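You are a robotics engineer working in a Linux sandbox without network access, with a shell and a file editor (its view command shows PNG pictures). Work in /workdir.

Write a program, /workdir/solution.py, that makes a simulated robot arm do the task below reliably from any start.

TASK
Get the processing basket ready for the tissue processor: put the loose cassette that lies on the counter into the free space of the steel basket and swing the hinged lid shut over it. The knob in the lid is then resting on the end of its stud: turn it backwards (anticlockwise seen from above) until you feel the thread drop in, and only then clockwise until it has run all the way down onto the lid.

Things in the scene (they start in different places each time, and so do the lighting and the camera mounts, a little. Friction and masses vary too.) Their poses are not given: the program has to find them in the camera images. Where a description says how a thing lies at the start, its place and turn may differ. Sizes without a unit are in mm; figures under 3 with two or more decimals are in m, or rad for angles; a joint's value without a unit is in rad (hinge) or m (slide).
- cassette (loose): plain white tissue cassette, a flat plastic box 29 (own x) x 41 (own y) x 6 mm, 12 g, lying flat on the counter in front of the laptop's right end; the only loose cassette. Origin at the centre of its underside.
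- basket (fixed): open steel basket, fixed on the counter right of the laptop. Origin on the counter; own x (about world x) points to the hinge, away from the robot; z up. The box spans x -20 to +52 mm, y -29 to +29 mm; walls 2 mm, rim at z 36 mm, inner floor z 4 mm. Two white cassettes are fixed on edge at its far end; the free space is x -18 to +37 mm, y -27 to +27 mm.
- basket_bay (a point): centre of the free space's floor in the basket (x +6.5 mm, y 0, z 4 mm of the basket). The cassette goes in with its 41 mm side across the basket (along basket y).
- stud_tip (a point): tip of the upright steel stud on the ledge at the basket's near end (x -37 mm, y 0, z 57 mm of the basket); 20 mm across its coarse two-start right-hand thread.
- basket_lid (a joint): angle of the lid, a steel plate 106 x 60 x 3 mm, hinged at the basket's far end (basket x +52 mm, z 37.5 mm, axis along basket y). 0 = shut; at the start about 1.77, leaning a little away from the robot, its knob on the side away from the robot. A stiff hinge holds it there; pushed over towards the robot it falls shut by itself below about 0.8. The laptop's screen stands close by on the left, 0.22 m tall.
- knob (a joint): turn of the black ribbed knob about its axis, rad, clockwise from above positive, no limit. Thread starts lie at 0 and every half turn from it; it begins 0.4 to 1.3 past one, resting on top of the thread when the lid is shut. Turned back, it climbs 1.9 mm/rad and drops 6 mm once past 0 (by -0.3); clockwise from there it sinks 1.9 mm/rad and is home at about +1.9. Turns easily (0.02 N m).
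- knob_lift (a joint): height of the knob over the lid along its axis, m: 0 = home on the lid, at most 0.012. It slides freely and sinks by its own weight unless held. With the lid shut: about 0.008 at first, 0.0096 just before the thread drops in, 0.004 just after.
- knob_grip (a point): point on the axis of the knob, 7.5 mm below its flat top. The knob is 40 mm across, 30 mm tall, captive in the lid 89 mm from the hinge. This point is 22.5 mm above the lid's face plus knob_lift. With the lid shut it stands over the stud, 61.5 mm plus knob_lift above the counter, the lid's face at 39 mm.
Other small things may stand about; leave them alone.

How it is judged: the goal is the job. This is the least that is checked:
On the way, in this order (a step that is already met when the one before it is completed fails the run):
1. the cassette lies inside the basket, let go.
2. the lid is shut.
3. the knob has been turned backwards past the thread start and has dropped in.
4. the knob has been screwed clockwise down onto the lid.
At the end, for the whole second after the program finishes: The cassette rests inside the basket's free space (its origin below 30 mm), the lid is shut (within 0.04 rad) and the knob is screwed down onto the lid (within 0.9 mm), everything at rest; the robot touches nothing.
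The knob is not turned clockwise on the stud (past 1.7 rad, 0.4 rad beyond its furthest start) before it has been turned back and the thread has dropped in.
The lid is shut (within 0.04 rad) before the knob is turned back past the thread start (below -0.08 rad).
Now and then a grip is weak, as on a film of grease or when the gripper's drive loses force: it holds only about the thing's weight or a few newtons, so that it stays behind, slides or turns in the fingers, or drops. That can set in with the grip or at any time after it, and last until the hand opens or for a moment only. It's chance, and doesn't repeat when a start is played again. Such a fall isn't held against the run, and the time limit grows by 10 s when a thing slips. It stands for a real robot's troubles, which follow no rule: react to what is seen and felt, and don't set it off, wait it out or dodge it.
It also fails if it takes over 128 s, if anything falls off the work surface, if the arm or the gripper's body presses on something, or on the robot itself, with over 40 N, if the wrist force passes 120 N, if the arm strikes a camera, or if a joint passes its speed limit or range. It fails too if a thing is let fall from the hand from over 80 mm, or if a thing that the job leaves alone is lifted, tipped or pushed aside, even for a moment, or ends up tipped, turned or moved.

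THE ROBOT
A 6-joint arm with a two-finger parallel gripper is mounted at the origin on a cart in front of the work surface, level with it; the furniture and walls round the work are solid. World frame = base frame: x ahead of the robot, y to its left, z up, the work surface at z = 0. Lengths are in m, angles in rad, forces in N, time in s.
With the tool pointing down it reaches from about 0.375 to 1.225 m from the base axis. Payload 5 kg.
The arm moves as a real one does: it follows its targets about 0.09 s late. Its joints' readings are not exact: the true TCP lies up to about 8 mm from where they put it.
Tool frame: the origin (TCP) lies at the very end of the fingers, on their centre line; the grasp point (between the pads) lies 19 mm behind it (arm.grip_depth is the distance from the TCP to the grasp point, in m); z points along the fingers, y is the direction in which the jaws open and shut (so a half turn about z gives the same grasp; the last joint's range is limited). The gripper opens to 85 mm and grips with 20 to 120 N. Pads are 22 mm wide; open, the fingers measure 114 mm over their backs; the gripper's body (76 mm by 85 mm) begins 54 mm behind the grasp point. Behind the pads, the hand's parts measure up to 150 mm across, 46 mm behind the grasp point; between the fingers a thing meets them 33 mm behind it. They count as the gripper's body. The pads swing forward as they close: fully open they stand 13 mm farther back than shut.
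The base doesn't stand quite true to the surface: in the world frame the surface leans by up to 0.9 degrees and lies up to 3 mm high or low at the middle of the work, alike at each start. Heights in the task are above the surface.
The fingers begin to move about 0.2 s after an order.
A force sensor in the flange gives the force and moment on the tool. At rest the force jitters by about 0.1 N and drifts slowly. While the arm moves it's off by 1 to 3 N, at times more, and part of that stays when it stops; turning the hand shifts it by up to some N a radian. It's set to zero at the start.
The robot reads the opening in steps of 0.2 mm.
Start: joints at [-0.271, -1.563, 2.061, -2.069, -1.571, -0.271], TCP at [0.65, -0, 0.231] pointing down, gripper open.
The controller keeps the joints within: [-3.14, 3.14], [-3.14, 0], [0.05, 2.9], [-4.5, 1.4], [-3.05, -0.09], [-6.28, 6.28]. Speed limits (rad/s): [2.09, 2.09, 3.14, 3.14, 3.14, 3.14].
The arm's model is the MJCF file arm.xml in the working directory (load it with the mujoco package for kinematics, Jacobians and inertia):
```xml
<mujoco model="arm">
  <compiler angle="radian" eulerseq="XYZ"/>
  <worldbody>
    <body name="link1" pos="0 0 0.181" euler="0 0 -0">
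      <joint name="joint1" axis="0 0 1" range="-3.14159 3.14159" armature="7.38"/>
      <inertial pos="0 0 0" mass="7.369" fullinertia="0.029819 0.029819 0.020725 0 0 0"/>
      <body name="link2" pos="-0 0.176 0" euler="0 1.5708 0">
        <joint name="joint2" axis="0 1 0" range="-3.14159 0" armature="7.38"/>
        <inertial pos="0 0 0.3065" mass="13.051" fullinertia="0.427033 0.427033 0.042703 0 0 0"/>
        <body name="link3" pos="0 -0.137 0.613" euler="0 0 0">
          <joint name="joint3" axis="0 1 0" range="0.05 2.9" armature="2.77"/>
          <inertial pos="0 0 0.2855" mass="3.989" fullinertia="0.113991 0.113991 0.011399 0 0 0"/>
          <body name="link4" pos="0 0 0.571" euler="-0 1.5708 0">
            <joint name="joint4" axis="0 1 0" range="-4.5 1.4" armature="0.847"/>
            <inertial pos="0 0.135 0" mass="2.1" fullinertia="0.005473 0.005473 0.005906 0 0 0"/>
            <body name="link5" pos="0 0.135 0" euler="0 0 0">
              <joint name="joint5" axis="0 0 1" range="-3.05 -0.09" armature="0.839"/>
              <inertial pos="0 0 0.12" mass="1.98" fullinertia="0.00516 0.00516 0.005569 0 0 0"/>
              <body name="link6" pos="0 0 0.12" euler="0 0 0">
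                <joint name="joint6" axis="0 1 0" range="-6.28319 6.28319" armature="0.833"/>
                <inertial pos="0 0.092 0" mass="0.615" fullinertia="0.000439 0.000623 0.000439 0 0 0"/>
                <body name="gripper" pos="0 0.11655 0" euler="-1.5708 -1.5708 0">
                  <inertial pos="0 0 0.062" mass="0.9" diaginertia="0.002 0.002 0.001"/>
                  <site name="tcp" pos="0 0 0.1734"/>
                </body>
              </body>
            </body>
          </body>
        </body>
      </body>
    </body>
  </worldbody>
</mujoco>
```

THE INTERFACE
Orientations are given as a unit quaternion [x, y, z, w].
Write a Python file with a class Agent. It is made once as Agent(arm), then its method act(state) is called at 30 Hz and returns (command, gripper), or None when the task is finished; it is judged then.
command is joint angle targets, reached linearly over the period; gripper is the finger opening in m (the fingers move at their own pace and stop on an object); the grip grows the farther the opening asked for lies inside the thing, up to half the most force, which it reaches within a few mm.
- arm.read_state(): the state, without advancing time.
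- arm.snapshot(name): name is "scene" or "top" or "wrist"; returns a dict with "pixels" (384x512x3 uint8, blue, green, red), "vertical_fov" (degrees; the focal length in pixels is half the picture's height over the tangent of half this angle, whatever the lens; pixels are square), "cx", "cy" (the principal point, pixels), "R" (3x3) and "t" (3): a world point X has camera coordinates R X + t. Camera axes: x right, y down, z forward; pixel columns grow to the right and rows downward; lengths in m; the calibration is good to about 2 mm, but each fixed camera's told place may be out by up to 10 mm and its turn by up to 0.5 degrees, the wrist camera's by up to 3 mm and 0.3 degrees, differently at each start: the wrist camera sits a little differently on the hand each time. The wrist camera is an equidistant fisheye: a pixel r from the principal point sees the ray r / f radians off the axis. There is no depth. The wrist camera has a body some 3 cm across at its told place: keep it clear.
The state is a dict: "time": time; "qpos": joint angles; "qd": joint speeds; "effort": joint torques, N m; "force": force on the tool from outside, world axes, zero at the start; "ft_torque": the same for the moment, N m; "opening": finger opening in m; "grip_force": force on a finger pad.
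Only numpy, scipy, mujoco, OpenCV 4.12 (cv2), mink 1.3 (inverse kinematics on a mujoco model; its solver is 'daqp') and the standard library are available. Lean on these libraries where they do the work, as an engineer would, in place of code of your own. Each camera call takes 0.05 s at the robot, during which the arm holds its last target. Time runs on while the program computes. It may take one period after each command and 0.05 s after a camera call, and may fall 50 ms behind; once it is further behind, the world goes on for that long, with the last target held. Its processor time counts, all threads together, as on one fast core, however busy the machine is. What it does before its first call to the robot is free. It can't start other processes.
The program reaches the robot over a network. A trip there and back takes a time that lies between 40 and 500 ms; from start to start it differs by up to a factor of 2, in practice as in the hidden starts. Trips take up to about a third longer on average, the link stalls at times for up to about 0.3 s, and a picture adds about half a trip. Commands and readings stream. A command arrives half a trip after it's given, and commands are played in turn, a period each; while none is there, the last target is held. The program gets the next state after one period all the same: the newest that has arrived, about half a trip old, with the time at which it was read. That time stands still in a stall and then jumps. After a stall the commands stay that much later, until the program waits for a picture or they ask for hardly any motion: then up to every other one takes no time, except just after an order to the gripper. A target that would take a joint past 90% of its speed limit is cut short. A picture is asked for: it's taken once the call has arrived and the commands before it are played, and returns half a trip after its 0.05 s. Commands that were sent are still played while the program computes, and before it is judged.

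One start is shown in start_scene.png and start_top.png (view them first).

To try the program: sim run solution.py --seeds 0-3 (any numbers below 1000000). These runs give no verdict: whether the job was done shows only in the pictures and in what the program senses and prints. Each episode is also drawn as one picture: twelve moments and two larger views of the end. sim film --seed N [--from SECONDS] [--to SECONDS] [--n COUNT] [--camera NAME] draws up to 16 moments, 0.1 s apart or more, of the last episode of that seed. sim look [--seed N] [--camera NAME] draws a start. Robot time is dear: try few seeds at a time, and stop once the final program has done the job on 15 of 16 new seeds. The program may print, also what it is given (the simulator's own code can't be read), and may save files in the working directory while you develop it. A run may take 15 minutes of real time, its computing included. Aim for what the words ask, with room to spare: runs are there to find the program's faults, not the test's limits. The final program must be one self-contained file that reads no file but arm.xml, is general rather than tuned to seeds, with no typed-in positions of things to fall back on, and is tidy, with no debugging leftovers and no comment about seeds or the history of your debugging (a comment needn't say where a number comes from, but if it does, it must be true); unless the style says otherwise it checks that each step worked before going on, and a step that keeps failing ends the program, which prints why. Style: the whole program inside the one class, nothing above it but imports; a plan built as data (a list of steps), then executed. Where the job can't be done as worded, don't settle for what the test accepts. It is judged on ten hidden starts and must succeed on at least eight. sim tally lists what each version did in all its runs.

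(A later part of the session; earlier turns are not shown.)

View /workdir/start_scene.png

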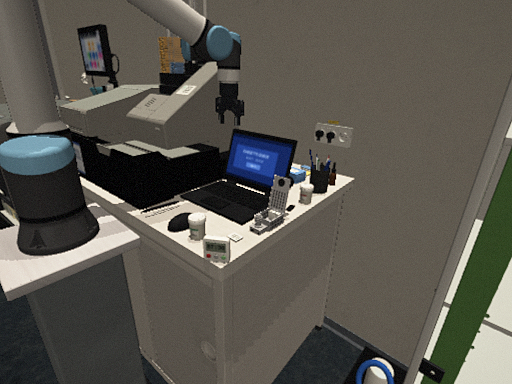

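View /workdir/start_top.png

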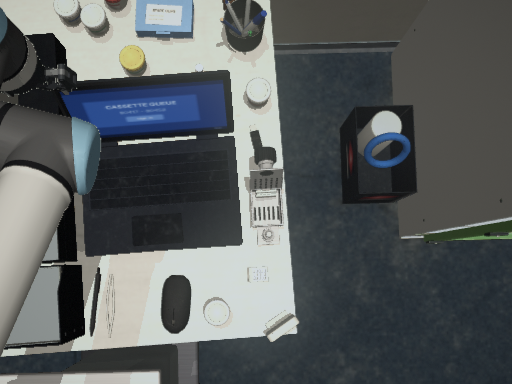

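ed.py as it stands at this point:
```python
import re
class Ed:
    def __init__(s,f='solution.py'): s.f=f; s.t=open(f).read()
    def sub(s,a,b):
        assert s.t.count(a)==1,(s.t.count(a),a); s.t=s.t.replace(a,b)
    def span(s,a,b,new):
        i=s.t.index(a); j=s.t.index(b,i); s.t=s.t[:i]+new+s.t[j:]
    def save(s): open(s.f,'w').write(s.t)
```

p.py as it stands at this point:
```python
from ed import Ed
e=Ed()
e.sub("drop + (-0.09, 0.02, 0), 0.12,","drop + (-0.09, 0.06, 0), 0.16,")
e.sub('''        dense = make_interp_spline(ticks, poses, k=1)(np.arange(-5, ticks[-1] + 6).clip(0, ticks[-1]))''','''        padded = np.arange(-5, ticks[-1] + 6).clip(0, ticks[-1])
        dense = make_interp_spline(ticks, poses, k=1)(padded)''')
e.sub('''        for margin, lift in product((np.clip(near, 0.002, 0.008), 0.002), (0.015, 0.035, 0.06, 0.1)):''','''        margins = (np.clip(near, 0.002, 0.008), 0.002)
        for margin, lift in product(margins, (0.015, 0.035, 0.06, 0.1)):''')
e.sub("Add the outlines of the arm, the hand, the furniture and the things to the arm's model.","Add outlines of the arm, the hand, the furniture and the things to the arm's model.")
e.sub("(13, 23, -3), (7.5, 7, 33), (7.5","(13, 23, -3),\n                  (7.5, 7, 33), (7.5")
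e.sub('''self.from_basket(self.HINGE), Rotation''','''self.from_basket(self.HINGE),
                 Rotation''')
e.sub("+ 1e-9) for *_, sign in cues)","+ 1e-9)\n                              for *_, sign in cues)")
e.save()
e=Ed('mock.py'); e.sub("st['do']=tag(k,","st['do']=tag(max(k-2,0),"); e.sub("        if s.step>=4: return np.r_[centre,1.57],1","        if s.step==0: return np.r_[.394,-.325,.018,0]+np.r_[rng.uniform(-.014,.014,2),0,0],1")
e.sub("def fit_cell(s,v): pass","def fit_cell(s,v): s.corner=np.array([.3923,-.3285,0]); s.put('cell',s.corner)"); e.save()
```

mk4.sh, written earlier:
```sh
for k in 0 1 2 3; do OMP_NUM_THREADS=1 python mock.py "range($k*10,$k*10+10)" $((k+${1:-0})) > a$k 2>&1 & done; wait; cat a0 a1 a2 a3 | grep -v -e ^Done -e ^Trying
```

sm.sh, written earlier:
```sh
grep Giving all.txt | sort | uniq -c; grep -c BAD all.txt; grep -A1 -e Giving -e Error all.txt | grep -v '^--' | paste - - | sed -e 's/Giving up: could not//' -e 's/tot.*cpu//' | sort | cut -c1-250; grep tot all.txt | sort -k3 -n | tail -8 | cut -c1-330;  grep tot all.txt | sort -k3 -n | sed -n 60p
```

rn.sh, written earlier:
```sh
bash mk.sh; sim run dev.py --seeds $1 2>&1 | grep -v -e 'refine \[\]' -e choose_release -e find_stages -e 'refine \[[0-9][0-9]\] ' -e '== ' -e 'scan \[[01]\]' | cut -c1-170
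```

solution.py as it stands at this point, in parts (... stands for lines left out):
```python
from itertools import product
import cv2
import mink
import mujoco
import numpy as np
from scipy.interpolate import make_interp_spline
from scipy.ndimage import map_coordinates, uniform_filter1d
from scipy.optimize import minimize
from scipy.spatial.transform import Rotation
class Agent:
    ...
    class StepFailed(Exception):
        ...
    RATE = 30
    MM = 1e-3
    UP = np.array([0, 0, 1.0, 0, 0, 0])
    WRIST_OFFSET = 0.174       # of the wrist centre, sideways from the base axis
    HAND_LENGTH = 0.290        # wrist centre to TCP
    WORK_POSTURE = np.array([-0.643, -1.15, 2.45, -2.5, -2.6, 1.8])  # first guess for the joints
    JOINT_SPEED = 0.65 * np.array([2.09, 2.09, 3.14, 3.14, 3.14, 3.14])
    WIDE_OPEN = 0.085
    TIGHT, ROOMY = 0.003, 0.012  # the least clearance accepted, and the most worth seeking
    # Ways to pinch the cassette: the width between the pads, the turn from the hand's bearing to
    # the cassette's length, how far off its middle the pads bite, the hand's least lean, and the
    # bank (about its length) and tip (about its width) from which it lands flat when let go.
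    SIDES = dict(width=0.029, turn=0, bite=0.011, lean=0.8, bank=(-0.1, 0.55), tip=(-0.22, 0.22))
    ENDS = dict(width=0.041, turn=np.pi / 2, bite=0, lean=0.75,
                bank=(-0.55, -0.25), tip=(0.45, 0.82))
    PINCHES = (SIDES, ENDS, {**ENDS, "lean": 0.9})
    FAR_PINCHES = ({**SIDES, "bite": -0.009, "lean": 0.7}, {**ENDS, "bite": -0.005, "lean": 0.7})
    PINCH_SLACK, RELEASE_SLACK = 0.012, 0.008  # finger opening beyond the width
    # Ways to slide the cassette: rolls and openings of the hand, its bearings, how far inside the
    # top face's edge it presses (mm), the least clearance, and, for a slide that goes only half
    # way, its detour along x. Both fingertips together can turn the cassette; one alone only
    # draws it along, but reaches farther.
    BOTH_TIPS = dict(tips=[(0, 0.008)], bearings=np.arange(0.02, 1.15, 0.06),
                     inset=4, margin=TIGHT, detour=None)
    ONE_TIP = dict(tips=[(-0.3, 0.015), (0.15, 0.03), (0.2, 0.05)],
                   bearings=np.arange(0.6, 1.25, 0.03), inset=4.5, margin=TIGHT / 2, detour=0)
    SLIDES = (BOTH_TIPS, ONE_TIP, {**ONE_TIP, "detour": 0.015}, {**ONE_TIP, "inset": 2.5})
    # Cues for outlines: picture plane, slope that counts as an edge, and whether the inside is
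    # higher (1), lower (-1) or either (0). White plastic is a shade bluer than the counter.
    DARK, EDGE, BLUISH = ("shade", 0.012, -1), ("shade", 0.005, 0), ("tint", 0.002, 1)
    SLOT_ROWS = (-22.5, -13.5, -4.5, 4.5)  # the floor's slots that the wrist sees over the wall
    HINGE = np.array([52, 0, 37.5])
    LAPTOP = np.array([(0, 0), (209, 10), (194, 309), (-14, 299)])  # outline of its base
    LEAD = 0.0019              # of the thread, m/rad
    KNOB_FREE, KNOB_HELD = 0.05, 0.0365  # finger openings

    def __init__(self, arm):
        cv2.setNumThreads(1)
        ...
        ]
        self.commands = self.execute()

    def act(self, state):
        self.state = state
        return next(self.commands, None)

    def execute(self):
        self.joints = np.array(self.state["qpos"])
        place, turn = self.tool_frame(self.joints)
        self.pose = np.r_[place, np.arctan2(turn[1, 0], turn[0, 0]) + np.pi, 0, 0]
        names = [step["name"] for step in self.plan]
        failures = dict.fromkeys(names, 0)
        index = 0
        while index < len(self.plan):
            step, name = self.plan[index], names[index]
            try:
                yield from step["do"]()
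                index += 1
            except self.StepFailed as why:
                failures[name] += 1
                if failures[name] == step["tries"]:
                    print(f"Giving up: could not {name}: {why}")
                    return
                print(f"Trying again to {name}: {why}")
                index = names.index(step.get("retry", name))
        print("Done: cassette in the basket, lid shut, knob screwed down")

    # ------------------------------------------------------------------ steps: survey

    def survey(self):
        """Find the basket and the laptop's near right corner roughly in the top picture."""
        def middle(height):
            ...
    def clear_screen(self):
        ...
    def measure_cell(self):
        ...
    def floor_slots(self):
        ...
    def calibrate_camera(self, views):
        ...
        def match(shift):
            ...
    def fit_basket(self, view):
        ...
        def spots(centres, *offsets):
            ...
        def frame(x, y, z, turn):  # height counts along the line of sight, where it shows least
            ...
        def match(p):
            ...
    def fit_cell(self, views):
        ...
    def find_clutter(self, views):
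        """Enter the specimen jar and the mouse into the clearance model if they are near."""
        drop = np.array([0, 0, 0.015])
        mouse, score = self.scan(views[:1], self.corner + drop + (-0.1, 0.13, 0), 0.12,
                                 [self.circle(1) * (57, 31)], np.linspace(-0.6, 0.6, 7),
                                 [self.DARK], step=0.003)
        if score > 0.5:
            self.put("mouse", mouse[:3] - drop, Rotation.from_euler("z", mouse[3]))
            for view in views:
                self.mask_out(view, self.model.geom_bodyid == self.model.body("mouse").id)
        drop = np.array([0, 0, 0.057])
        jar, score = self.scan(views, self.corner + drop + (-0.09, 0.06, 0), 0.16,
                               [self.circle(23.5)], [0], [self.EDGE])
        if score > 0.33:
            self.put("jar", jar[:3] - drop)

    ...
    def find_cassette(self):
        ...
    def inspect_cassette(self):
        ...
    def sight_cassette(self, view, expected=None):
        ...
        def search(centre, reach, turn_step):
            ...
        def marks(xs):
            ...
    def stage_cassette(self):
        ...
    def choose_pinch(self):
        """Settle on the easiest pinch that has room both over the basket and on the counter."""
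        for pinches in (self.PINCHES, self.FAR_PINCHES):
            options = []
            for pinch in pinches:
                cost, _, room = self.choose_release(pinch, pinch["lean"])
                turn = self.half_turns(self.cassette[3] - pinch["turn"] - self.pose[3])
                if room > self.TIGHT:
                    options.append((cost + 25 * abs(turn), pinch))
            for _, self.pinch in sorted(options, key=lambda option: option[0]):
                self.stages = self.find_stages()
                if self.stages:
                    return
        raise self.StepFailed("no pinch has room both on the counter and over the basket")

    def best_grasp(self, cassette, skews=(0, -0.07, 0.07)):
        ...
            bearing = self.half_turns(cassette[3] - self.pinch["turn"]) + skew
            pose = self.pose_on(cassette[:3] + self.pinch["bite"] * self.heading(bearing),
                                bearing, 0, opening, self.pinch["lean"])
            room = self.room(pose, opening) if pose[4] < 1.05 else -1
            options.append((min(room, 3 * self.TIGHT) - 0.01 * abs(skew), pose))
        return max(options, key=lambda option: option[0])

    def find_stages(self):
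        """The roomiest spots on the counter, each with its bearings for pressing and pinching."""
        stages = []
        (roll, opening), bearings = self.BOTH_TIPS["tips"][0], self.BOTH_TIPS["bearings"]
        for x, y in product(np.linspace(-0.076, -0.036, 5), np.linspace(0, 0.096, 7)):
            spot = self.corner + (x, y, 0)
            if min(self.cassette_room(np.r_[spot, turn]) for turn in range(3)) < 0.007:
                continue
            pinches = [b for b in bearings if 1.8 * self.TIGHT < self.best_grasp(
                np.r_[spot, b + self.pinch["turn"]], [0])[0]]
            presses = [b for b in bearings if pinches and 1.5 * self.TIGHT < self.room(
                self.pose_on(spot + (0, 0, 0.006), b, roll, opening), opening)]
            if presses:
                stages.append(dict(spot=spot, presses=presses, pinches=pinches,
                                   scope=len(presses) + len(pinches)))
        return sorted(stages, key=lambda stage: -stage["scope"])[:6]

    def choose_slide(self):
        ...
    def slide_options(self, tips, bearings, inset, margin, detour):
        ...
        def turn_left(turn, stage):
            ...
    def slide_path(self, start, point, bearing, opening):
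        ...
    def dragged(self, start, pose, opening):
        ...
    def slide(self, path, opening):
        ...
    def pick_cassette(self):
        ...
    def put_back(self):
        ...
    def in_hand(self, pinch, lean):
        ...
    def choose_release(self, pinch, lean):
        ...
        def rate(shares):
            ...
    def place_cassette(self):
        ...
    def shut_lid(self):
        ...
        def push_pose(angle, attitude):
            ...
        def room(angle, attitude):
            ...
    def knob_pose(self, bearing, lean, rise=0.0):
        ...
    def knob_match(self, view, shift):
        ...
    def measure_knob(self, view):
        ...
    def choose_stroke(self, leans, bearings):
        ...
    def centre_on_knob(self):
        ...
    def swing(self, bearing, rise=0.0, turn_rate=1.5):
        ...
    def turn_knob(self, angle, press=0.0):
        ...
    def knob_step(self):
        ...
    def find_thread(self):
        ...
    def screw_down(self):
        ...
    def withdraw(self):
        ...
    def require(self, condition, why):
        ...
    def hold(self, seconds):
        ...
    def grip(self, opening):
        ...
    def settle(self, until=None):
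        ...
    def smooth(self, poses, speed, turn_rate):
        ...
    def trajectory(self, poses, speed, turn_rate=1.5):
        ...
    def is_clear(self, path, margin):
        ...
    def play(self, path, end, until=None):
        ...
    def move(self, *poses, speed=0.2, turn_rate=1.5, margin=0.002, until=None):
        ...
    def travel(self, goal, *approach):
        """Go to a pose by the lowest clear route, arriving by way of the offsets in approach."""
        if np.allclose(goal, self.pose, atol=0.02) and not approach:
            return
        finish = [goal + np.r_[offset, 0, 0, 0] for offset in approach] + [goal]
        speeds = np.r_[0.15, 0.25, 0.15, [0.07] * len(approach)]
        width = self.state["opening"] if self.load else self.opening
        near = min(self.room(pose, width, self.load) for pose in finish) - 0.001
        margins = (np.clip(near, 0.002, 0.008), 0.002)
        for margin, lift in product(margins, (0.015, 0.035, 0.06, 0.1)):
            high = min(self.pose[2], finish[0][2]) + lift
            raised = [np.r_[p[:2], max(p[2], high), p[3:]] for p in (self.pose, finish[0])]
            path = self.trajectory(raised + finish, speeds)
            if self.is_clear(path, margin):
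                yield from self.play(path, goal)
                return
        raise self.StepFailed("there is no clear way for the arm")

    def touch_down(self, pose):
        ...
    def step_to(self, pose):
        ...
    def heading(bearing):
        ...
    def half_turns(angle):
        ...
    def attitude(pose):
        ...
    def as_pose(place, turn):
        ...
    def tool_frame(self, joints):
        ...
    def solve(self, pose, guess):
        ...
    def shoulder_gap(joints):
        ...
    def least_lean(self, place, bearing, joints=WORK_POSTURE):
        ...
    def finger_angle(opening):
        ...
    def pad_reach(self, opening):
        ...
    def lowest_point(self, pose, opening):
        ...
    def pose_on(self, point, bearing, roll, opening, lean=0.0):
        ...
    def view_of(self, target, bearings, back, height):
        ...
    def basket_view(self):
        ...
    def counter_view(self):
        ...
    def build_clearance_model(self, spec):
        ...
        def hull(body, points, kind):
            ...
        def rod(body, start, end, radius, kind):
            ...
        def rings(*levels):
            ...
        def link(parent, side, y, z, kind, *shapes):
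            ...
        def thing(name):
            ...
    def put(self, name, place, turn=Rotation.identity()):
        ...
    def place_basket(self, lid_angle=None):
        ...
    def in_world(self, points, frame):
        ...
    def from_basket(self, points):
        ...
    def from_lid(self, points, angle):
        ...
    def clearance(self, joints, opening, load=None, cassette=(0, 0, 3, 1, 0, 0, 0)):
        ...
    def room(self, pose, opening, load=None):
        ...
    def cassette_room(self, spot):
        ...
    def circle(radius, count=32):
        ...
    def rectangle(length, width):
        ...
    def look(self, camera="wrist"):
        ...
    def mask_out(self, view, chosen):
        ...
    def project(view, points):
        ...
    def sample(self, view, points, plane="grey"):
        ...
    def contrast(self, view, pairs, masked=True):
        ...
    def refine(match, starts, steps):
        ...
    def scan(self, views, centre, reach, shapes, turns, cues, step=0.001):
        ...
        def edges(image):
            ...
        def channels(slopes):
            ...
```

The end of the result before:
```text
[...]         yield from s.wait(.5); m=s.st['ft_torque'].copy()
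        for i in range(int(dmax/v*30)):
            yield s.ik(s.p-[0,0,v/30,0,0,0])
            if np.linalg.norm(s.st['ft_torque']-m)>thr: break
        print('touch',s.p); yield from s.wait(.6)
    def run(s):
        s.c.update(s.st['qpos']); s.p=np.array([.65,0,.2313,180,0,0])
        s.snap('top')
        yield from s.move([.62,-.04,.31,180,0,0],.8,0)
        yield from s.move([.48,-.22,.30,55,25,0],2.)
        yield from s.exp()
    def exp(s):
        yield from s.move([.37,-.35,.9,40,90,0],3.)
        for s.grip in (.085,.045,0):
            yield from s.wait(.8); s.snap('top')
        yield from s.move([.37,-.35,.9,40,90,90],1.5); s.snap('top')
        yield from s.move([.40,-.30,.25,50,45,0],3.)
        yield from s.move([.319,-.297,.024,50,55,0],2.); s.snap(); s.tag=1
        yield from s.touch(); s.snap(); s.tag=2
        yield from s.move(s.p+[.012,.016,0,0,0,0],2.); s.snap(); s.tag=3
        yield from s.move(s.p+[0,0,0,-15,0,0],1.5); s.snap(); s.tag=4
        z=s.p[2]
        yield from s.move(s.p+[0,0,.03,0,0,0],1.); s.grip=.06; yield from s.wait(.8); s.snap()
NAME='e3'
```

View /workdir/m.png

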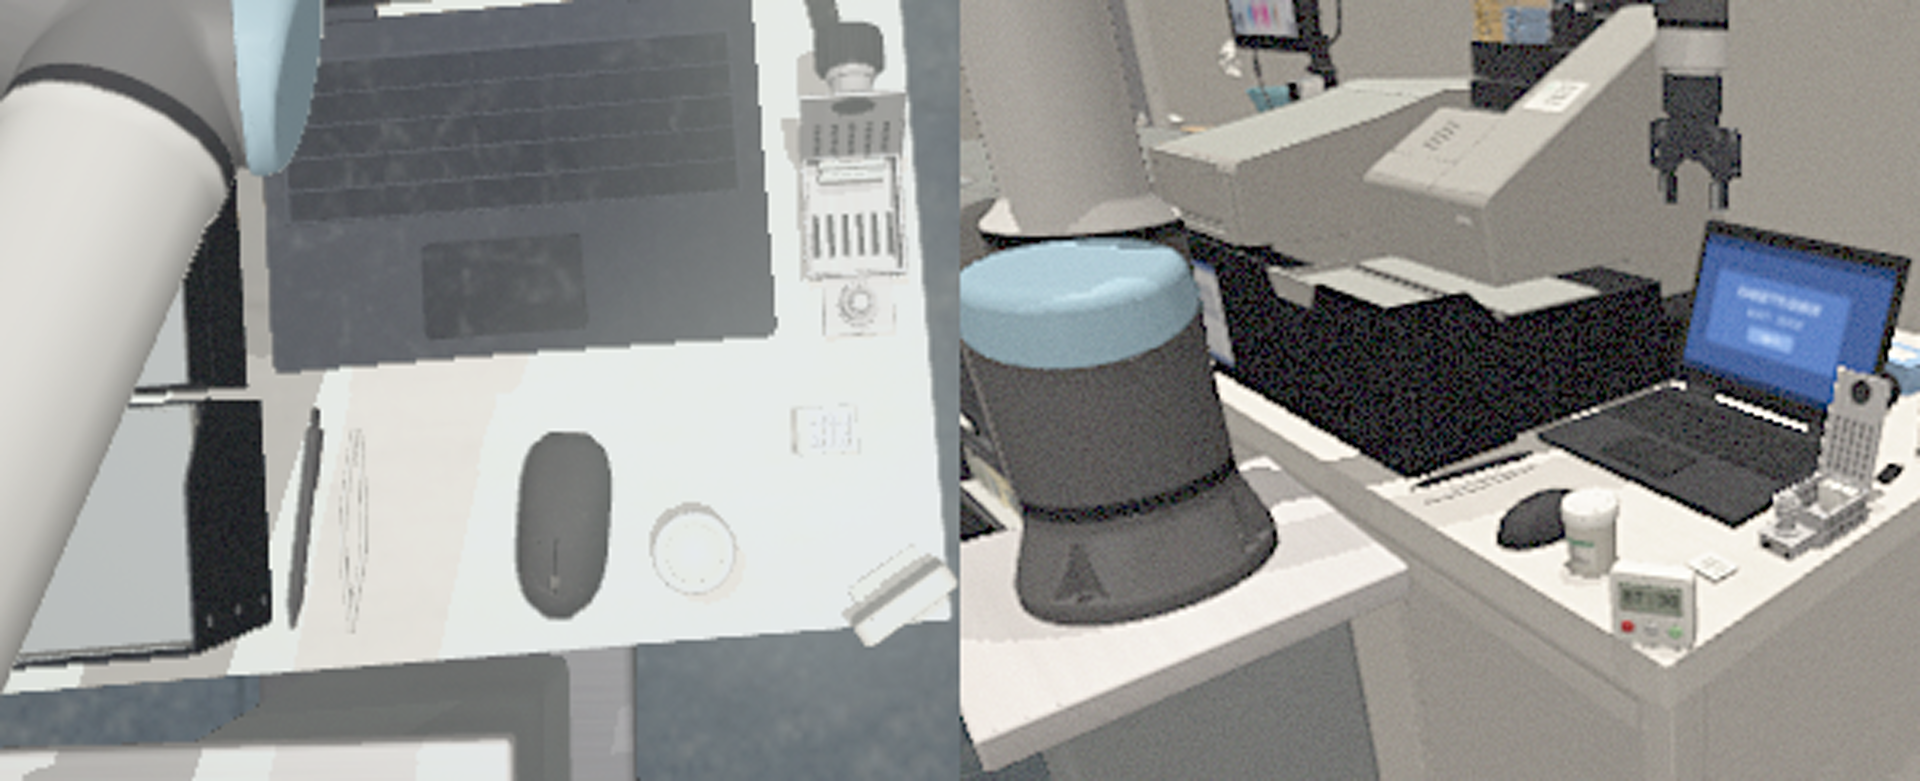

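```bash
cd /workdir && sim run solution.py --seeds 304-307 | grep -v drawn
```

```text
seed 304: ran (19.7 s, 5.49 s of it while the program computed)
  peaks (forces smoothed over 0.04 s; joint_speed as a share of its limit): {'wrist_N': 1.86, 'joint_speed': 0.45}
  printed:
    Trying again to slide the cassette within reach: no fingertip reaches the cassette past the printer and the basket
    Trying again to slide the cassette within reach: no fingertip reaches the cassette past the printer and the basket
    Giving up: could not slide the cassette within reach: no fingertip reaches the cassette past the printer and the basket
seed 305: ran (71.85 s, 4.45 s of it while the program computed)
  peaks (forces smoothed over 0.04 s; joint_speed as a share of its limit): {'wrist_N': 18.66, 'joint_speed': 0.64}
  printed:
    Done: cassette in the basket, lid shut, knob screwed down
seed 306: ran (83.93 s, 4.98 s of it while the program computed)
  peaks (forces smoothed over 0.04 s; joint_speed as a share of its limit): {'wrist_N': 21.04, 'joint_speed': 0.62}
  printed:
    Done: cassette in the basket, lid shut, knob screwed down
seed 307: ran (81.3 s, 5.85 s of it while the program computed)
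  peaks (forces smoothed over 0.04 s; joint_speed as a share of its limit): {'wrist_N': 21.17, 'joint_speed': 0.63}
  printed:
    Done: cassette in the basket, lid shut, knob screwed down
4 run
```

View /workdir/pics/film_51_304.png

```bash
cd /workdir && ls -t pics | head -4; bash rn.sh 300,304 4
```

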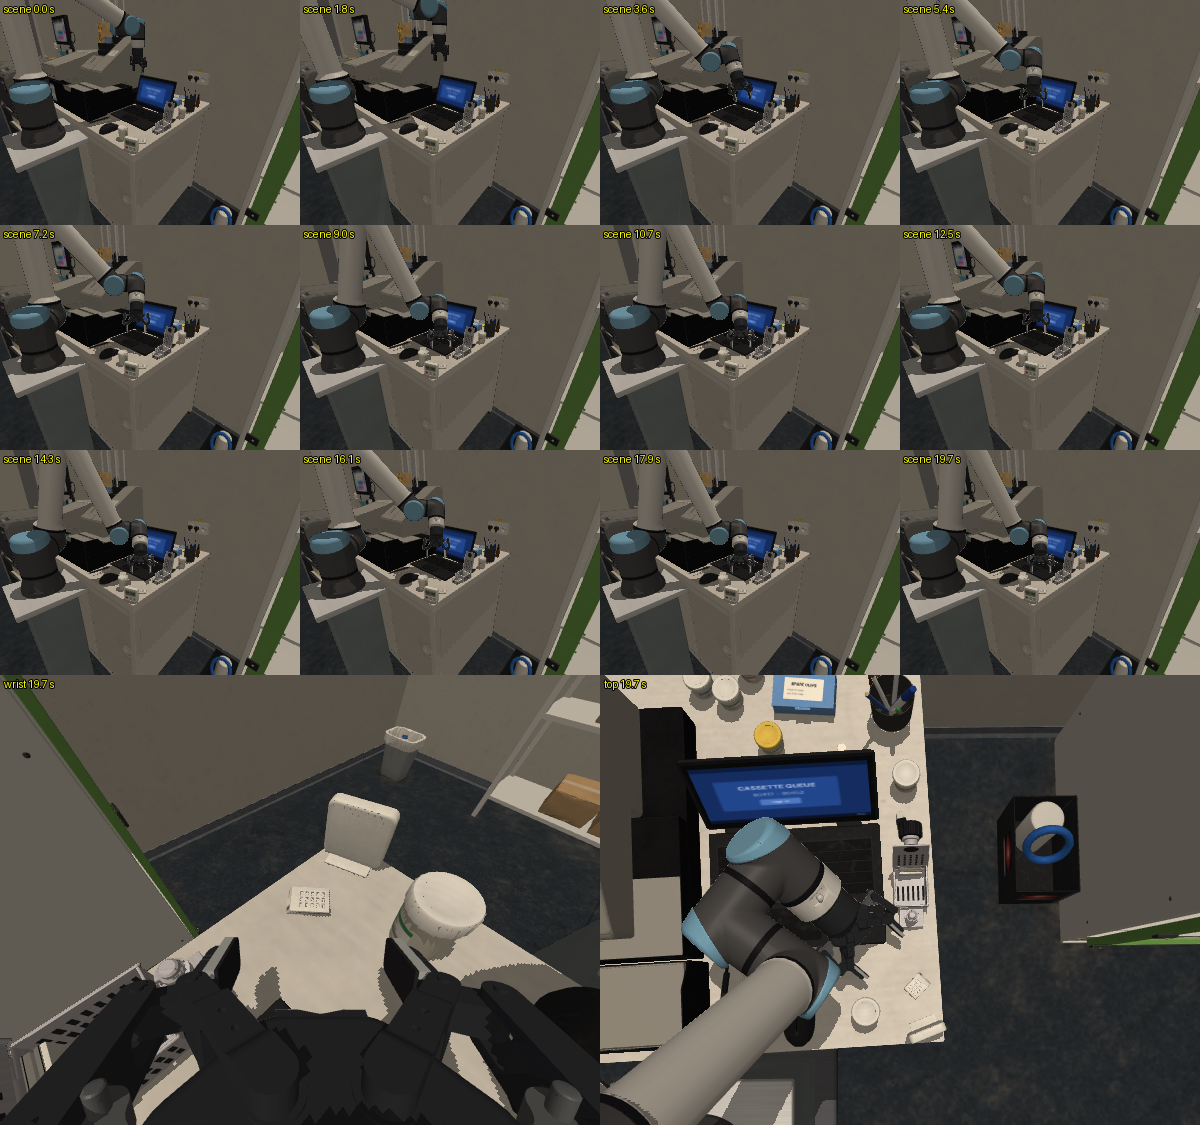

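```text
film_51_307.png
film_51_306.png
film_51_305.png
film_51_304.png
seed 300: ran (8.89 s, 1.18 s of it while the program computed)
  peaks (forces smoothed over 0.04 s; joint_speed as a share of its limit): {'wrist_N': 1.87, 'joint_speed': 0.47}
  printed:
    data/R9224928481_e9df
    4.7 refine [1, 2] [ 0.001  -0.0025  0.003 ] 0.73
    4.7 refine [1] [-0.0015 -0.0172  0.0036 -0.0524  1.8032] 0.19
    4.7 refine [1] [-0.0041 -0.0175 -0.0009  0.0275  1.7921] 0.16
    4.7 refine [1] [-0.0039 -0.0175 -0.0026  0.0252  1.7976] 0.16
    4.7 refine [1] [-0.0017 -0.0086  0.0082 -0.0197  1.7905] 0.25
    4.7 refine [1] [-0.0017 -0.0086  0.008  -0.0201  1.7917] 0.25
    4.7 refine [1] [-0.0027 -0.0085  0.0114 -0.0185  1.7968] 0.25
    4.7 refine [1] [ 0.0001  0.0006  0.0025 -0.015   1.7959] 0.41
    4.7 refine [1] [ 0.0001  0.0006  0.0025 -0.015   1.7961] 0.41
    4.7 refine [1] [ 0.0001  0.0006  0.0025 -0.015   1.7962] 0.41
    4.7 refine [1, 2] [ 0.3918 -0.3287] 0.54
    4.7 scan [0, 2] [ 0.2328 -0.2437  0.0595  0.    ] 0.85
    5.8 scan [3] [ 0.3148 -0.3927  0.0085  2.7   ] 0.81
    7.3 scan [4] [ 0.3146 -0.3926  0.0085  2.65  ] 0.80
    Done: cassette in the basket, lid shut, knob screwed down
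seed 304: ran (10.07 s, 1.2 s of it while the program computed)
  peaks (forces smoothed over 0.04 s; joint_speed as a share of its limit): {'wrist_N': 1.85, 'joint_speed': 0.45}
  printed:
    data/R9224928481_ad59
    5.1 refine [1, 2] [-0.0019  0.0005  0.0014] 0.76
    5.1 refine [1] [-0.0015 -0.0182  0.0118 -0.0003  1.7246] 0.22
    5.1 refine [1] [-0.003  -0.0183  0.0154  0.0074  1.745 ] 0.22
    5.1 refine [1] [-0.0018 -0.0183  0.0127  0.0025  1.7311] 0.22
    5.1 refine [1] [ 0.0002 -0.0086  0.0027 -0.0087  1.7367] 0.44
    5.1 refine [1] [ 0.0002 -0.0086  0.0026 -0.0085  1.7368] 0.44
    5.1 refine [1] [ 0.0002 -0.0086  0.0025 -0.0083  1.7369] 0.44
    5.1 refine [1] [-0.0006 -0.0001  0.0036  0.009   1.7511] 0.32
    5.1 refine [1] [-0.0006 -0.0001  0.0035  0.0092  1.7514] 0.32
    5.1 refine [1] [-0.0006 -0.0001  0.0037  0.0095  1.75  ] 0.32
    5.1 refine [1, 2] [ 0.3913 -0.3283] 0.45
    5.1 scan [0, 2] [ 0.2683 -0.2953  0.0595  0.    ] 0.55
    6.9 scan [3] [ 0.3133 -0.3843  0.0085  2.4   ] 0.79
    8.5 scan [4] [ 0.3128 -0.3837  0.0085  2.35  ] 0.80
    Done: cassette in the basket, lid shut, knob screwed down
seed 300 drawn, picture: /workdir/pics/film_53_300.png
seed 304 drawn, picture: /workdir/pics/film_53_304.png
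2 run
```

```bash
cd /workdir && cp solution.py v1.py && cat > p.py <<'E'
from ed import Ed
e=Ed()
e.sub("for pinches in (self.PINCHES, self.FAR_PINCHES):","for pinches, spacing, margin in ((self.PINCHES, 0.01, 1.8 * self.TIGHT),\n                                         (self.FAR_PINCHES, 0.006, 1.2 * self.TIGHT)):")
e.sub("self.find_stages()","self.find_stages(spacing, margin)"); e.sub("def find_stages(self)","def find_stages(self, spacing, margin)")
e.sub("product(np.linspace(-0.076, -0.036, 5), np.linspace(0, 0.096, 7))","product(np.arange(-0.036, -0.08, -spacing), np.arange(0, 0.1, 1.6 * spacing))")
e.sub("if 1.8 * self.TIGHT < self.best_grasp(","if margin < self.best_grasp(")
e.sub("(0.15, 0.03), (0.2, 0.05)]","(0.15, 0.03), (0.3, 0.04), (0.2, 0.05)]")
e.sub("np.linspace(-0.6, 0.6, 7),\n                                 [self.DARK], step=0.003","np.linspace(-0.6, 0.6, 17),\n                                 [self.DARK], step=0.002")
e.save()
E
python p.py; for s in 1,54 10,25 105,31 86,108; do OMP_NUM_THREADS=1 python mock.py $s | grep -v -e ^Try -e ^Done | cut -c1-330 > b$s & done; wait; cat b[0-9]*; rm b[0-9]*
```

```text
Giving up: could not slide the cassette within reach: no fingertip reaches the cassette past the printer and the basket
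1 tot 18 T [5 8 0 0 0 0 0 0 0 0 0 0] cl [25 20 25 25 25 25 25 25 25 25 25 25] cpu 6  [] 0.041 [0.47 0.09] [ 0.354 -0.397  0.   ] [ 0.234 -0.243] None
54 tot 85 T [ 5  3 18  4  4  5  3 12 27  1  0  0] cl [ 25  25   6   6   4 -13   4  -2  -2   4  25  25] cpu 4  [(45, 28, 58, 0.0), (56, 8, 33, 0.0), (32, 11, 35, 0.0)] 0.029 [0.45 0.03] [ 0.344 -0.362  1.65 ] [ 0.297 -0.277] [0.78 1.18 1.  ]
Giving up: could not put the cassette into the basket: there is no clear way for the arm
10 tot 59 T [ 5  9 24 14  2  0  0  0  0  0  0  0] cl [25  6  5  4  6 25 25 25 25 25 25 25] cpu 6  [(42, 32, 55, 0.0), (45, 28, 52, 0.0), (45, 28, 52, 0.0), (45, 28, 52, 0.0), (45, 28, 52, 0.0)] 0.029 [ 0.502 -0.09 ] [ 0.316 -0.317  2.2  ] [ 0.371 -0.383] None
25 tot 86 T [ 5  3 16  4  4  5  3 12 30  1  0  0] cl [ 25  25   3   5   4 -13   5  -2  -2   3  25  25] cpu 3  [(49, 21, 67, 0.0), (21, 42, 54, 0.0), (21, 42, 54, 0.0)] 0.029 [ 0.446 -0.03 ] [ 0.354 -0.371  0.1  ] [ 0.278 -0.281] [0.8  1.18 1.04]
Giving up: could not slide the cassette within reach: no pinch has room both on the counter and over the basket
105 tot 17 T [5 8 0 0 0 0 0 0 0 0 0 0] cl [23 15 25 25 25 25 25 25 25 25 25 25] cpu 5  [] 0.041 [ 0.479 -0.03 ] [ 0.368 -0.378  1.1  ] [ 0.298 -0.297] None
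31 tot 71 T [ 5  3 16  4  4  5  3  6 19  1  0  0] cl [ 25  15   3   6   4 -14   5  -2  -2   3  25  25] cpu 5  [(42, 21, 70, 0.0), (45, 14, 43, 0.0), (25, 14, 43, 0.0)] 0.041 [ 0.497 -0.03 ] [ 0.293 -0.352  3.   ] [ 0.286 -0.267] [0.74 1.2  0.84]
86 tot 100 T [ 5  2 28  4  4  5  3 17 26  1  0  0] cl [ 25  25   9   6   4 -13   5  -2  -2   4  25  25] cpu 4  [(42, 28, 66, 0.0), (42, 28, 55, 0.0), (42, 28, 55, 0.0), (42, 28, 55, 0.0), (42, 28, 55, 0.0), (42, 28, 55, 0.0)] 0.029 [0.478 0.   ] [ 0.308 -0.334  2.1  ] [ 0. -1.] [0.81 1.21 0.92]
108 tot 69 T [ 5  3 14  4  4  5  3  6 20  1  0  0] cl [ 25  25   6   5   4 -14   5  -2  -2   4  25  25] cpu 4  [(25, 42, 55, 0.0), (25, 42, 59, 0.0), (25, 42, 59, 0.0)] 0.029 [ 0.495 -0.03 ] [ 0.338 -0.294  2.6  ] [ 0.267 -0.291] [0.68 1.2  0.82]
```

```bash
cd /workdir && sed 's/^rng=/    def is_clear(s,path,m):\n        r=super().is_clear(path,m)\n        if not r and s.step==4:\n            if path is None: print("None",s.pose,s.release); return r\n            c=[s.clearance(q,s.state["opening"],s.load) for q in path]; k=int(np.argmin(c)); s.clearance(path[k],s.state["opening"],s.load); x=s.data.contact[int(np.argmin(s.data.contact.dist))]; print(m,k,len(c),c[k],x.geom1,x.geom2)\n        return r\nrng=/' mock.py > mock2.py; python mock2.py 10, | head -9
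```

```text
0.005691832191163177 19 45 -0.015771470163403835 2 18
0.005691832191163177 24 49 -0.014710216021444115 2 18
0.005691832191163177 30 55 -0.012381084691845734 2 18
0.005691832191163177 42 71 -0.0007592856346534359 2 18
0.002 19 45 -0.015771470163403835 2 18
0.002 24 49 -0.014710216021444115 2 18
0.002 30 55 -0.012381084691845734 2 18
0.002 42 71 -0.0007592856346534359 2 18
Trying again to put the cassette into the basket: there is no clear way for the arm
```

```bash
cd /workdir && sed -i 's/(0.015, 0.035, 0.06, 0.1))/(0.015, 0.035, 0.06, 0.1, 0.14))/; s/(0.15, 0.03), (0.3, 0.04), (0.2, 0.05)\]/(0.15, 0.03), (0.2, 0.05)]/' solution.py && bash mk4.sh > all.txt; bash sm.sh | cut -c1-200; awk 'length>100{print FNR}' solution.py; sed -n '/def withdraw/,/hand geometry/p;/def stage_cassette/,/def slide_options/p' solution.py
```

```text
      6 Giving up: could not slide the cassette within reach: no fingertip reaches the cassette past the printer and the basket
      1 Giving up: could not slide the cassette within reach: no pinch has room both on the counter and over the basket
0
 slide the cassette within reach: no fingertip reaches the cassette past the printer and the basket	1  5  [] 0.041 [0.47 0.09] [ 0.354 -0.397  0.   ] [ 0.234 -0.243] None
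 slide the cassette within reach: no fingertip reaches the cassette past the printer and the basket	53  2  [] 0.041 [0.435 0.06 ] [ 0.327 -0.398  0.1  ] [ 0.282 -0.274] None
 slide the cassette within reach: no fingertip reaches the cassette past the printer and the basket	64  5  [] 0.041 [ 0.502 -0.06 ] [ 0.326 -0.387  2.4  ] [ 0.254 -0.282] None
 slide the cassette within reach: no fingertip reaches the cassette past the printer and the basket	71  3  [] 0.041 [0.452 0.03 ] [ 0.312 -0.385  0.   ] [ 0.236 -0.258] None
 slide the cassette within reach: no fingertip reaches the cassette past the printer and the basket	79  7  [] 0.029 [ 0.5  -0.06] [ 0.331 -0.364  0.4  ] [ 0.266 -0.226] None
 slide the cassette within reach: no fingertip reaches the cassette past the printer and the basket	83  4  [] 0.041 [ 0.457 -0.03 ] [ 0.309 -0.375  2.6  ] [ 0.283 -0.275] None
 slide the cassette within reach: no pinch has room both on the counter and over the basket	105  5  [] 0.041 [ 0.479 -0.03 ] [ 0.368 -0.378  1.1  ] [ 0.298 -0.297] None
10 tot 90 T [ 5  2 24  4  6  5  3 12 23  1  0  0] cl [ 25  22   5   4   4 -14   5  -2  -2   5  25  25] cpu 6  [(42, 32, 55, 0.0), (45, 28, 52, 0.0), (45, 28, 52, 0.0), (45, 28, 52, 0.0), (45, 28, 52, 
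116 tot 91 T [ 5  2 17  4  4  6  3 18 27  1  0  0] cl [ 25  18   3  11   4 -13   5  -2  -2   4  25  25] cpu 4  [(48, 21, 71, 0.15), (42, 11, 53, 0.0), (42, 11, 38, 0.0)] 0.041 [0.447 0.09 ] [ 0.338 -0
76 tot 91 T [ 5  3 18  4  4  5  3 18 27  1  0  0] cl [ 25  17   3   9   4 -14   5  -2  -2   5  25  25] cpu 4  [(48, 25, 66, 0.15), (45, 8, 57, 0.0), (45, 8, 34, 0.0)] 0.029 [0.461 0.03 ] [ 0.353 -0.38
8 tot 92 T [ 5  2 11  4  5  6  3 18 34  1  0  0] cl [ 25  25   7   9   4 -14   5  -2  -2   4  25  25] cpu 3  [(42, 14, 68, 0.0), (38, 14, 42, 0.0)] 0.041 [0.418 0.06 ] [ 0.316 -0.345  2.98 ] [ 0.253 -
86 tot 93 T [ 5  2 28  4  4  5  3 12 26  1  0  0] cl [ 25  25   9   6   4 -13   5  -2  -2   4  25  25] cpu 5  [(42, 28, 66, 0.0), (42, 28, 55, 0.0), (42, 28, 55, 0.0), (42, 28, 55, 0.0), (42, 28, 55, 
48 tot 94 T [ 5  3 12  4  4  6  3 16 37  1  0  0] cl [ 25  25   9  10   4 -14   5  -2  -2   5  25  25] cpu 3  [(35, 52, 69, 0.0), (8, 42, 54, 0.0)] 0.041 [0.395 0.03 ] [ 0.277 -0.328  1.1  ] [ 0.237 -
87 tot 105 T [ 5  2  5  4  4  6  3 24 48  1  0  0] cl [ 25  23  12   7   4 -14   3  -2  -2   5  25  25] cpu 3  [(42, 11, 46, 0.0)] 0.041 [0.39 0.03] [ 0.339 -0.287  2.6  ] [ 0.246 -0.276] [0.76 0.94 1
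26 tot 107 T [ 5  3 21  4  5  6  3 18 39  1  0  0] cl [ 25  25   3   8   4 -14   5  -2  -2   4  25  25] cpu 4  [(42, 25, 72, 0.15), (38, 14, 59, 0.0), (42, 14, 43, 0.0), (35, 8, 44, 0.0)] 0.041 [0.407
56 tot 73 T [ 5  2 11  4  4  5  3 12 22  1  0  0] cl [ 25  25   2  11   4 -13   5  -2  -2   5  25  25] cpu 4  [(46, 18, 73, 0.15), (28, 49, 59, 0.0)] 0.029 [0.486 0.03 ] [ 0.32  -0.383  0.1  ] [ 0.263
    def stage_cassette(self):
        """Slide and turn the cassette under the fingertips until the jaws can pinch it."""
        if not self.stages:
            self.choose_pinch()
        slides = 0
        while self.best_grasp(self.cassette)[0] < self.TIGHT:
            self.require(slides < 8, "the cassette does not come to lie where it can be pinched")
            slides += 1
            yield from self.slide(*self.choose_slide())
            yield from self.inspect_cassette()

    def choose_pinch(self):
        """Settle on the easiest pinch that has room both over the basket and on the counter."""
        for pinches, spacing, margin in ((self.PINCHES, 0.01, 1.8 * self.TIGHT),
                                         (self.FAR_PINCHES, 0.006, 1.2 * self.TIGHT)):
            options = []
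            for pinch in pinches:
                cost, _, room = self.choose_release(pinch, pinch["lean"])
                turn = self.half_turns(self.cassette[3] - pinch["turn"] - self.pose[3])
                if room > self.TIGHT:
                    options.append((cost + 25 * abs(turn), pinch))
            for _, self.pinch in sorted(options, key=lambda option: option[0]):
                self.stages = self.find_stages(spacing, margin)
                if self.stages:
                    return
        raise self.StepFailed("no pinch has room both on the counter and over the basket")

    def best_grasp(self, cassette, skews=(0, -0.07, 0.07)):
        """Clearance and pose of the best pinch, with the pads down on the counter."""
        opening = self.pinch["width"] + self.PINCH_SLACK
        options = []
        for skew in skews:
            bearing = self.half_turns(cassette[3] - self.pinch["turn"]) + skew
            pose = self.pose_on(cassette[:3] + self.pinch["bite"] * self.heading(bearing),
                                bearing, 0, opening, self.pinch["lean"])
            room = self.room(pose, opening) if pose[4] < 1.05 else -1
            options.append((min(room, 3 * self.TIGHT) - 0.01 * abs(skew), pose))
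        return max(options, key=lambda option: option[0])

    def find_stages(self, spacing, margin):
        """The roomiest spots on the counter, each with its bearings for pressing and pinching."""
        stages = []
        (roll, opening), bearings = self.BOTH_TIPS["tips"][0], self.BOTH_TIPS["bearings"]
        for x, y in product(np.arange(-0.036, -0.08, -spacing), np.arange(0, 0.1, 1.6 * spacing)):
            spot = self.corner + (x, y, 0)
            if min(self.cassette_room(np.r_[spot, turn]) for turn in range(3)) < 0.007:
                continue
            pinches = [b for b in bearings if margin < self.best_grasp(
                np.r_[spot, b + self.pinch["turn"]], [0])[0]]
            presses = [b for b in bearings if pinches and 1.5 * self.TIGHT < self.room(
                self.pose_on(spot + (0, 0, 0.006), b, roll, opening), opening)]
            if presses:
                stages.append(dict(spot=spot, presses=presses, pinches=pinches,
                                   scope=len(presses) + len(pinches)))
        return sorted(stages, key=lambda stage: -stage["scope"])[:6]

    def choose_slide(self):
        """Poses and finger opening of the slide that leaves the least still to do."""
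        apart = min(self.cassette_room(self.cassette) - 0.001, 0.005)
        for way in self.SLIDES:
            options = sorted(self.slide_options(**way), key=lambda option: option[0])
            shortlist = options[:60] + options[60::len(options) // 100 + 1]
            for _, start, point, bearing, opening in shortlist:
                path = self.slide_path(start, point, bearing, opening)
                if all(self.cassette_room(self.dragged(start, pose, opening)) > apart
                       and self.room(pose, opening) > way["margin"] for pose in path):
                    return list(self.slide_path(start, point, bearing, opening)), opening
        raise self.StepFailed("no fingertip reaches the cassette past the printer and the basket")

    def slide_options(self, tips, bearings, inset, margin, detour):
    def withdraw(self):
        yield from self.move(self.pose + 0.06 * self.UP)
        yield from self.settle()
        self.require(self.state["grip_force"] < 0.2, "the fingers still touch something")

    def require(self, condition, why):
        if not condition:
            raise self.StepFailed(why)

    # ------------------------------------------------------------------ motion

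    def hold(self, seconds):
        for _ in range(round(seconds * self.RATE)):
            yield self.joints, self.opening

    def grip(self, opening):
        """Move the fingers, and wait until they have let go or had time to close."""
        change, self.opening = opening - self.opening, opening
        if change:
            yield from self.hold((0.05 if change > 0 else 0.17) + abs(change) / 0.1)

    def settle(self, until=None):
        """Wait for the readings to catch up with the commands; True if until() comes first."""
        for _ in range(round(1.5 * self.RATE)):
            yield self.joints, self.opening
            if until and until():
                return True
            if (np.abs(self.state["qpos"] - self.joints).max() < 0.006
                    and np.abs(self.state["qd"]).max() < 0.01):
                break
        return False

    def smooth(self, poses, speed, turn_rate):
        """Poses, one a period, from the present one along the given ones with rounded corners."""
        poses = np.array([self.pose, *poses])
        legs = np.diff(poses, axis=0)
        seconds = np.maximum(np.linalg.norm(legs[:, :3], axis=1) / speed,
                             np.abs(legs[:, 3:]).max(axis=1) / turn_rate)
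        ticks = np.r_[0, np.cumsum(seconds * self.RATE + 1e-6)]
        padded = np.arange(-5, ticks[-1] + 6).clip(0, ticks[-1])
        dense = make_interp_spline(ticks, poses, k=1)(padded)
        for width in (7, 5):
            dense = uniform_filter1d(dense, width, axis=0, mode="nearest")
        return dense[1:]

    def trajectory(self, poses, speed, turn_rate=1.5):
        """Joint targets along the poses, within the joints' speeds; None if out of reach."""
        path = [self.joints]
        for pose in self.smooth(poses, speed, turn_rate):
            path.append(self.solve(pose, path[-1]))
            if path[-1] is None or self.shoulder_gap(path[-1]) < 0.001:
                return None
        haste = max(1, (np.abs(np.diff(path, axis=0)) * self.RATE / self.JOINT_SPEED).max())
        last = len(path) - 1
        times = np.linspace(0, last, int(np.ceil(last * haste)) + 1)[1:]
        return make_interp_spline(range(last + 1), path)(times)

    def is_clear(self, path, margin):
        """Whether the path keeps the margin, or at least the room it starts with."""
        if path is None or margin is None:
            return path is not None
        now = self.state["opening"]
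        goal = now if self.load else self.opening
        closing = np.arange(len(path)) < 0.7 * self.RATE
        widths = np.where(closing, max(now, goal), goal)
        margin = min(margin, self.clearance(self.joints, widths[0], self.load) - 0.0005)
        return all(self.clearance(q, width, self.load) > margin for q, width in zip(path, widths))

    def play(self, path, end, until=None):
        """Send the path. Returns True, and holds where it is, as soon as until() is met."""
        for self.joints in path:
            yield self.joints, self.opening
            if until and until():
                self.pose = self.as_pose(*self.tool_frame(self.joints))
                return True
        self.pose = np.array(end)
        return bool(until) and (yield from self.settle(until))

    def move(self, *poses, speed=0.2, turn_rate=1.5, margin=0.002, until=None):
        path = self.trajectory(poses, speed, turn_rate)
        self.require(self.is_clear(path, margin), "the way is blocked")
        return (yield from self.play(path, poses[-1], until))

    def travel(self, goal, *approach):
        """Go to a pose by the lowest clear route, arriving by way of the offsets in approach."""
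        if np.allclose(goal, self.pose, atol=0.02) and not approach:
            return
        finish = [goal + np.r_[offset, 0, 0, 0] for offset in approach] + [goal]
        speeds = np.r_[0.15, 0.25, 0.15, [0.07] * len(approach)]
        width = self.state["opening"] if self.load else self.opening
        near = min(self.room(pose, width, self.load) for pose in finish) - 0.001
        margins = (np.clip(near, 0.002, 0.008), 0.002)
        for margin, lift in product(margins, (0.015, 0.035, 0.06, 0.1, 0.14)):
            high = min(self.pose[2], finish[0][2]) + lift
            raised = [np.r_[p[:2], max(p[2], high), p[3:]] for p in (self.pose, finish[0])]
            path = self.trajectory(raised + finish, speeds)
            if self.is_clear(path, margin):
                yield from self.play(path, goal)
                return
        raise self.StepFailed("there is no clear way for the arm")

    def touch_down(self, pose):
        """Creep down onto a pose until the pads touch; returns how far above it they did."""
        yield from self.travel(pose + 0.0018 * self.UP, (0, 0, 0.015))
        rest = self.state["force"][2]
        for tick in range(4 * self.RATE):
            yield self.step_to(pose + max(-0.0045, 0.0018 - 0.002 * tick / self.RATE) * self.UP)
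            rise = self.tool_frame(self.state["qpos"])[0][2] - pose[2]
            if self.state["grip_force"] > 0.3:
                self.require(rise < 0.0035, "the fingertips touched something too high up")
                self.cassette[2] += rise
                return rise
            self.require(self.state["force"][2] - rest < 10, "the hand touched before its tips did")
        raise self.StepFailed("the fingertips touched nothing")

    def step_to(self, pose):
        joints = self.solve(pose, self.joints)
        self.require(joints is not None and self.shoulder_gap(joints) > 0.001, "out of reach")
        self.pose, self.joints = pose, joints
        return joints, self.opening

    # ------------------------------------------------------------------ hand geometry
```

```bash
cd /workdir && cat > p.py <<'E'
from ed import Ed
e=Ed()
e.span("    def settle","    def smooth",'''    def settle(self):
        """Wait for the readings to catch up with the commands."""
        for _ in range(round(1.5 * self.RATE)):
            yield self.joints, self.opening
            if (np.abs(self.state["qpos"] - self.joints).max() < 0.006
                    and np.abs(self.state["qd"]).max() < 0.01):
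                break

''')
e.span("    def play","    def travel",'''    def play(self, path, end):
        for self.joints in path:
            yield self.joints, self.opening
        self.pose = np.array(end)

    def move(self, *poses, speed=0.2, turn_rate=1.5, margin=0.002):
        """Go straight through the poses; with no margin, the clearance is not checked."""
        path = self.trajectory(poses, speed, turn_rate)
        self.require(self.is_clear(path, margin), "the way is blocked")
        yield from self.play(path, poses[-1])

''')
e.sub('''    def require(self, condition, why):
        if not condition:
            raise self.StepFailed(why)

''','')
e.sub('''knob screwed down")

''','''knob screwed down")

    def require(self, condition, why):
        if not condition:
            raise self.StepFailed(why)

''')
e.sub('''    def execute(self):
''','''    def execute(self):
        """Work through the plan, yielding one command a period."""
''')
e.sub('''    FAR_PINCHES = (''','''    # Biting beyond the middle lets the cassette lie closer to the laptop on a crowded counter.
    FAR_PINCHES = (''')
e.sub("beyond the width\n","beyond the width\n\n"); e.sub('"inset": 2.5})\n','"inset": 2.5})\n\n'); e.sub('("tint", 0.002, 1)\n','("tint", 0.002, 1)\n\n')
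e.save()
E
python p.py; grep -n until solution.py | grep -v '"""'; python mock.py 7, | cut -c1-80; md5sum solution.py; sim run solution.py --seeds 400-403 | grep -v printed
```

```text
106:            dict(name="turn the knob back until it drops in", do=self.find_thread, tries=2),
874:            return spec.worldbody.add_body(name=name, mocap=True, pos=[0, 0, -2])  # until seen
Done: cassette in the basket, lid shut, knob screwed down
7 tot 67 T [ 5  3  7  4  4  5  3 12 21  1  0  0] cl [ 22  24   4  11   4 -14   5
424e3edc81a5f4a59e9aaf86009f6710  solution.py
seed 400: ran (78.61 s, 5.04 s of it while the program computed)
  peaks (forces smoothed over 0.04 s; joint_speed as a share of its limit): {'wrist_N': 21.37, 'joint_speed': 0.62}
    Done: cassette in the basket, lid shut, knob screwed down
seed 401: ran (71.18 s, 4.23 s of it while the program computed)
  peaks (forces smoothed over 0.04 s; joint_speed as a share of its limit): {'wrist_N': 16.96, 'joint_speed': 0.64}
    Done: cassette in the basket, lid shut, knob screwed down
seed 402: ran (62.52 s, 4.24 s of it while the program computed)
  peaks (forces smoothed over 0.04 s; joint_speed as a share of its limit): {'wrist_N': 21.37, 'joint_speed': 0.64}
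    Done: cassette in the basket, lid shut, knob screwed down
seed 403: ran (79.23 s, 4.57 s of it while the program computed)
  peaks (forces smoothed over 0.04 s; joint_speed as a share of its limit): {'wrist_N': 20.39, 'joint_speed': 0.63}
    Done: cassette in the basket, lid shut, knob screwed down
seed 400 drawn, picture: /workdir/pics/film_57_400.png
seed 401 drawn, picture: /workdir/pics/film_57_401.png
seed 402 drawn, picture: /workdir/pics/film_57_402.png
seed 403 drawn, picture: /workdir/pics/film_57_403.png
4 run
```

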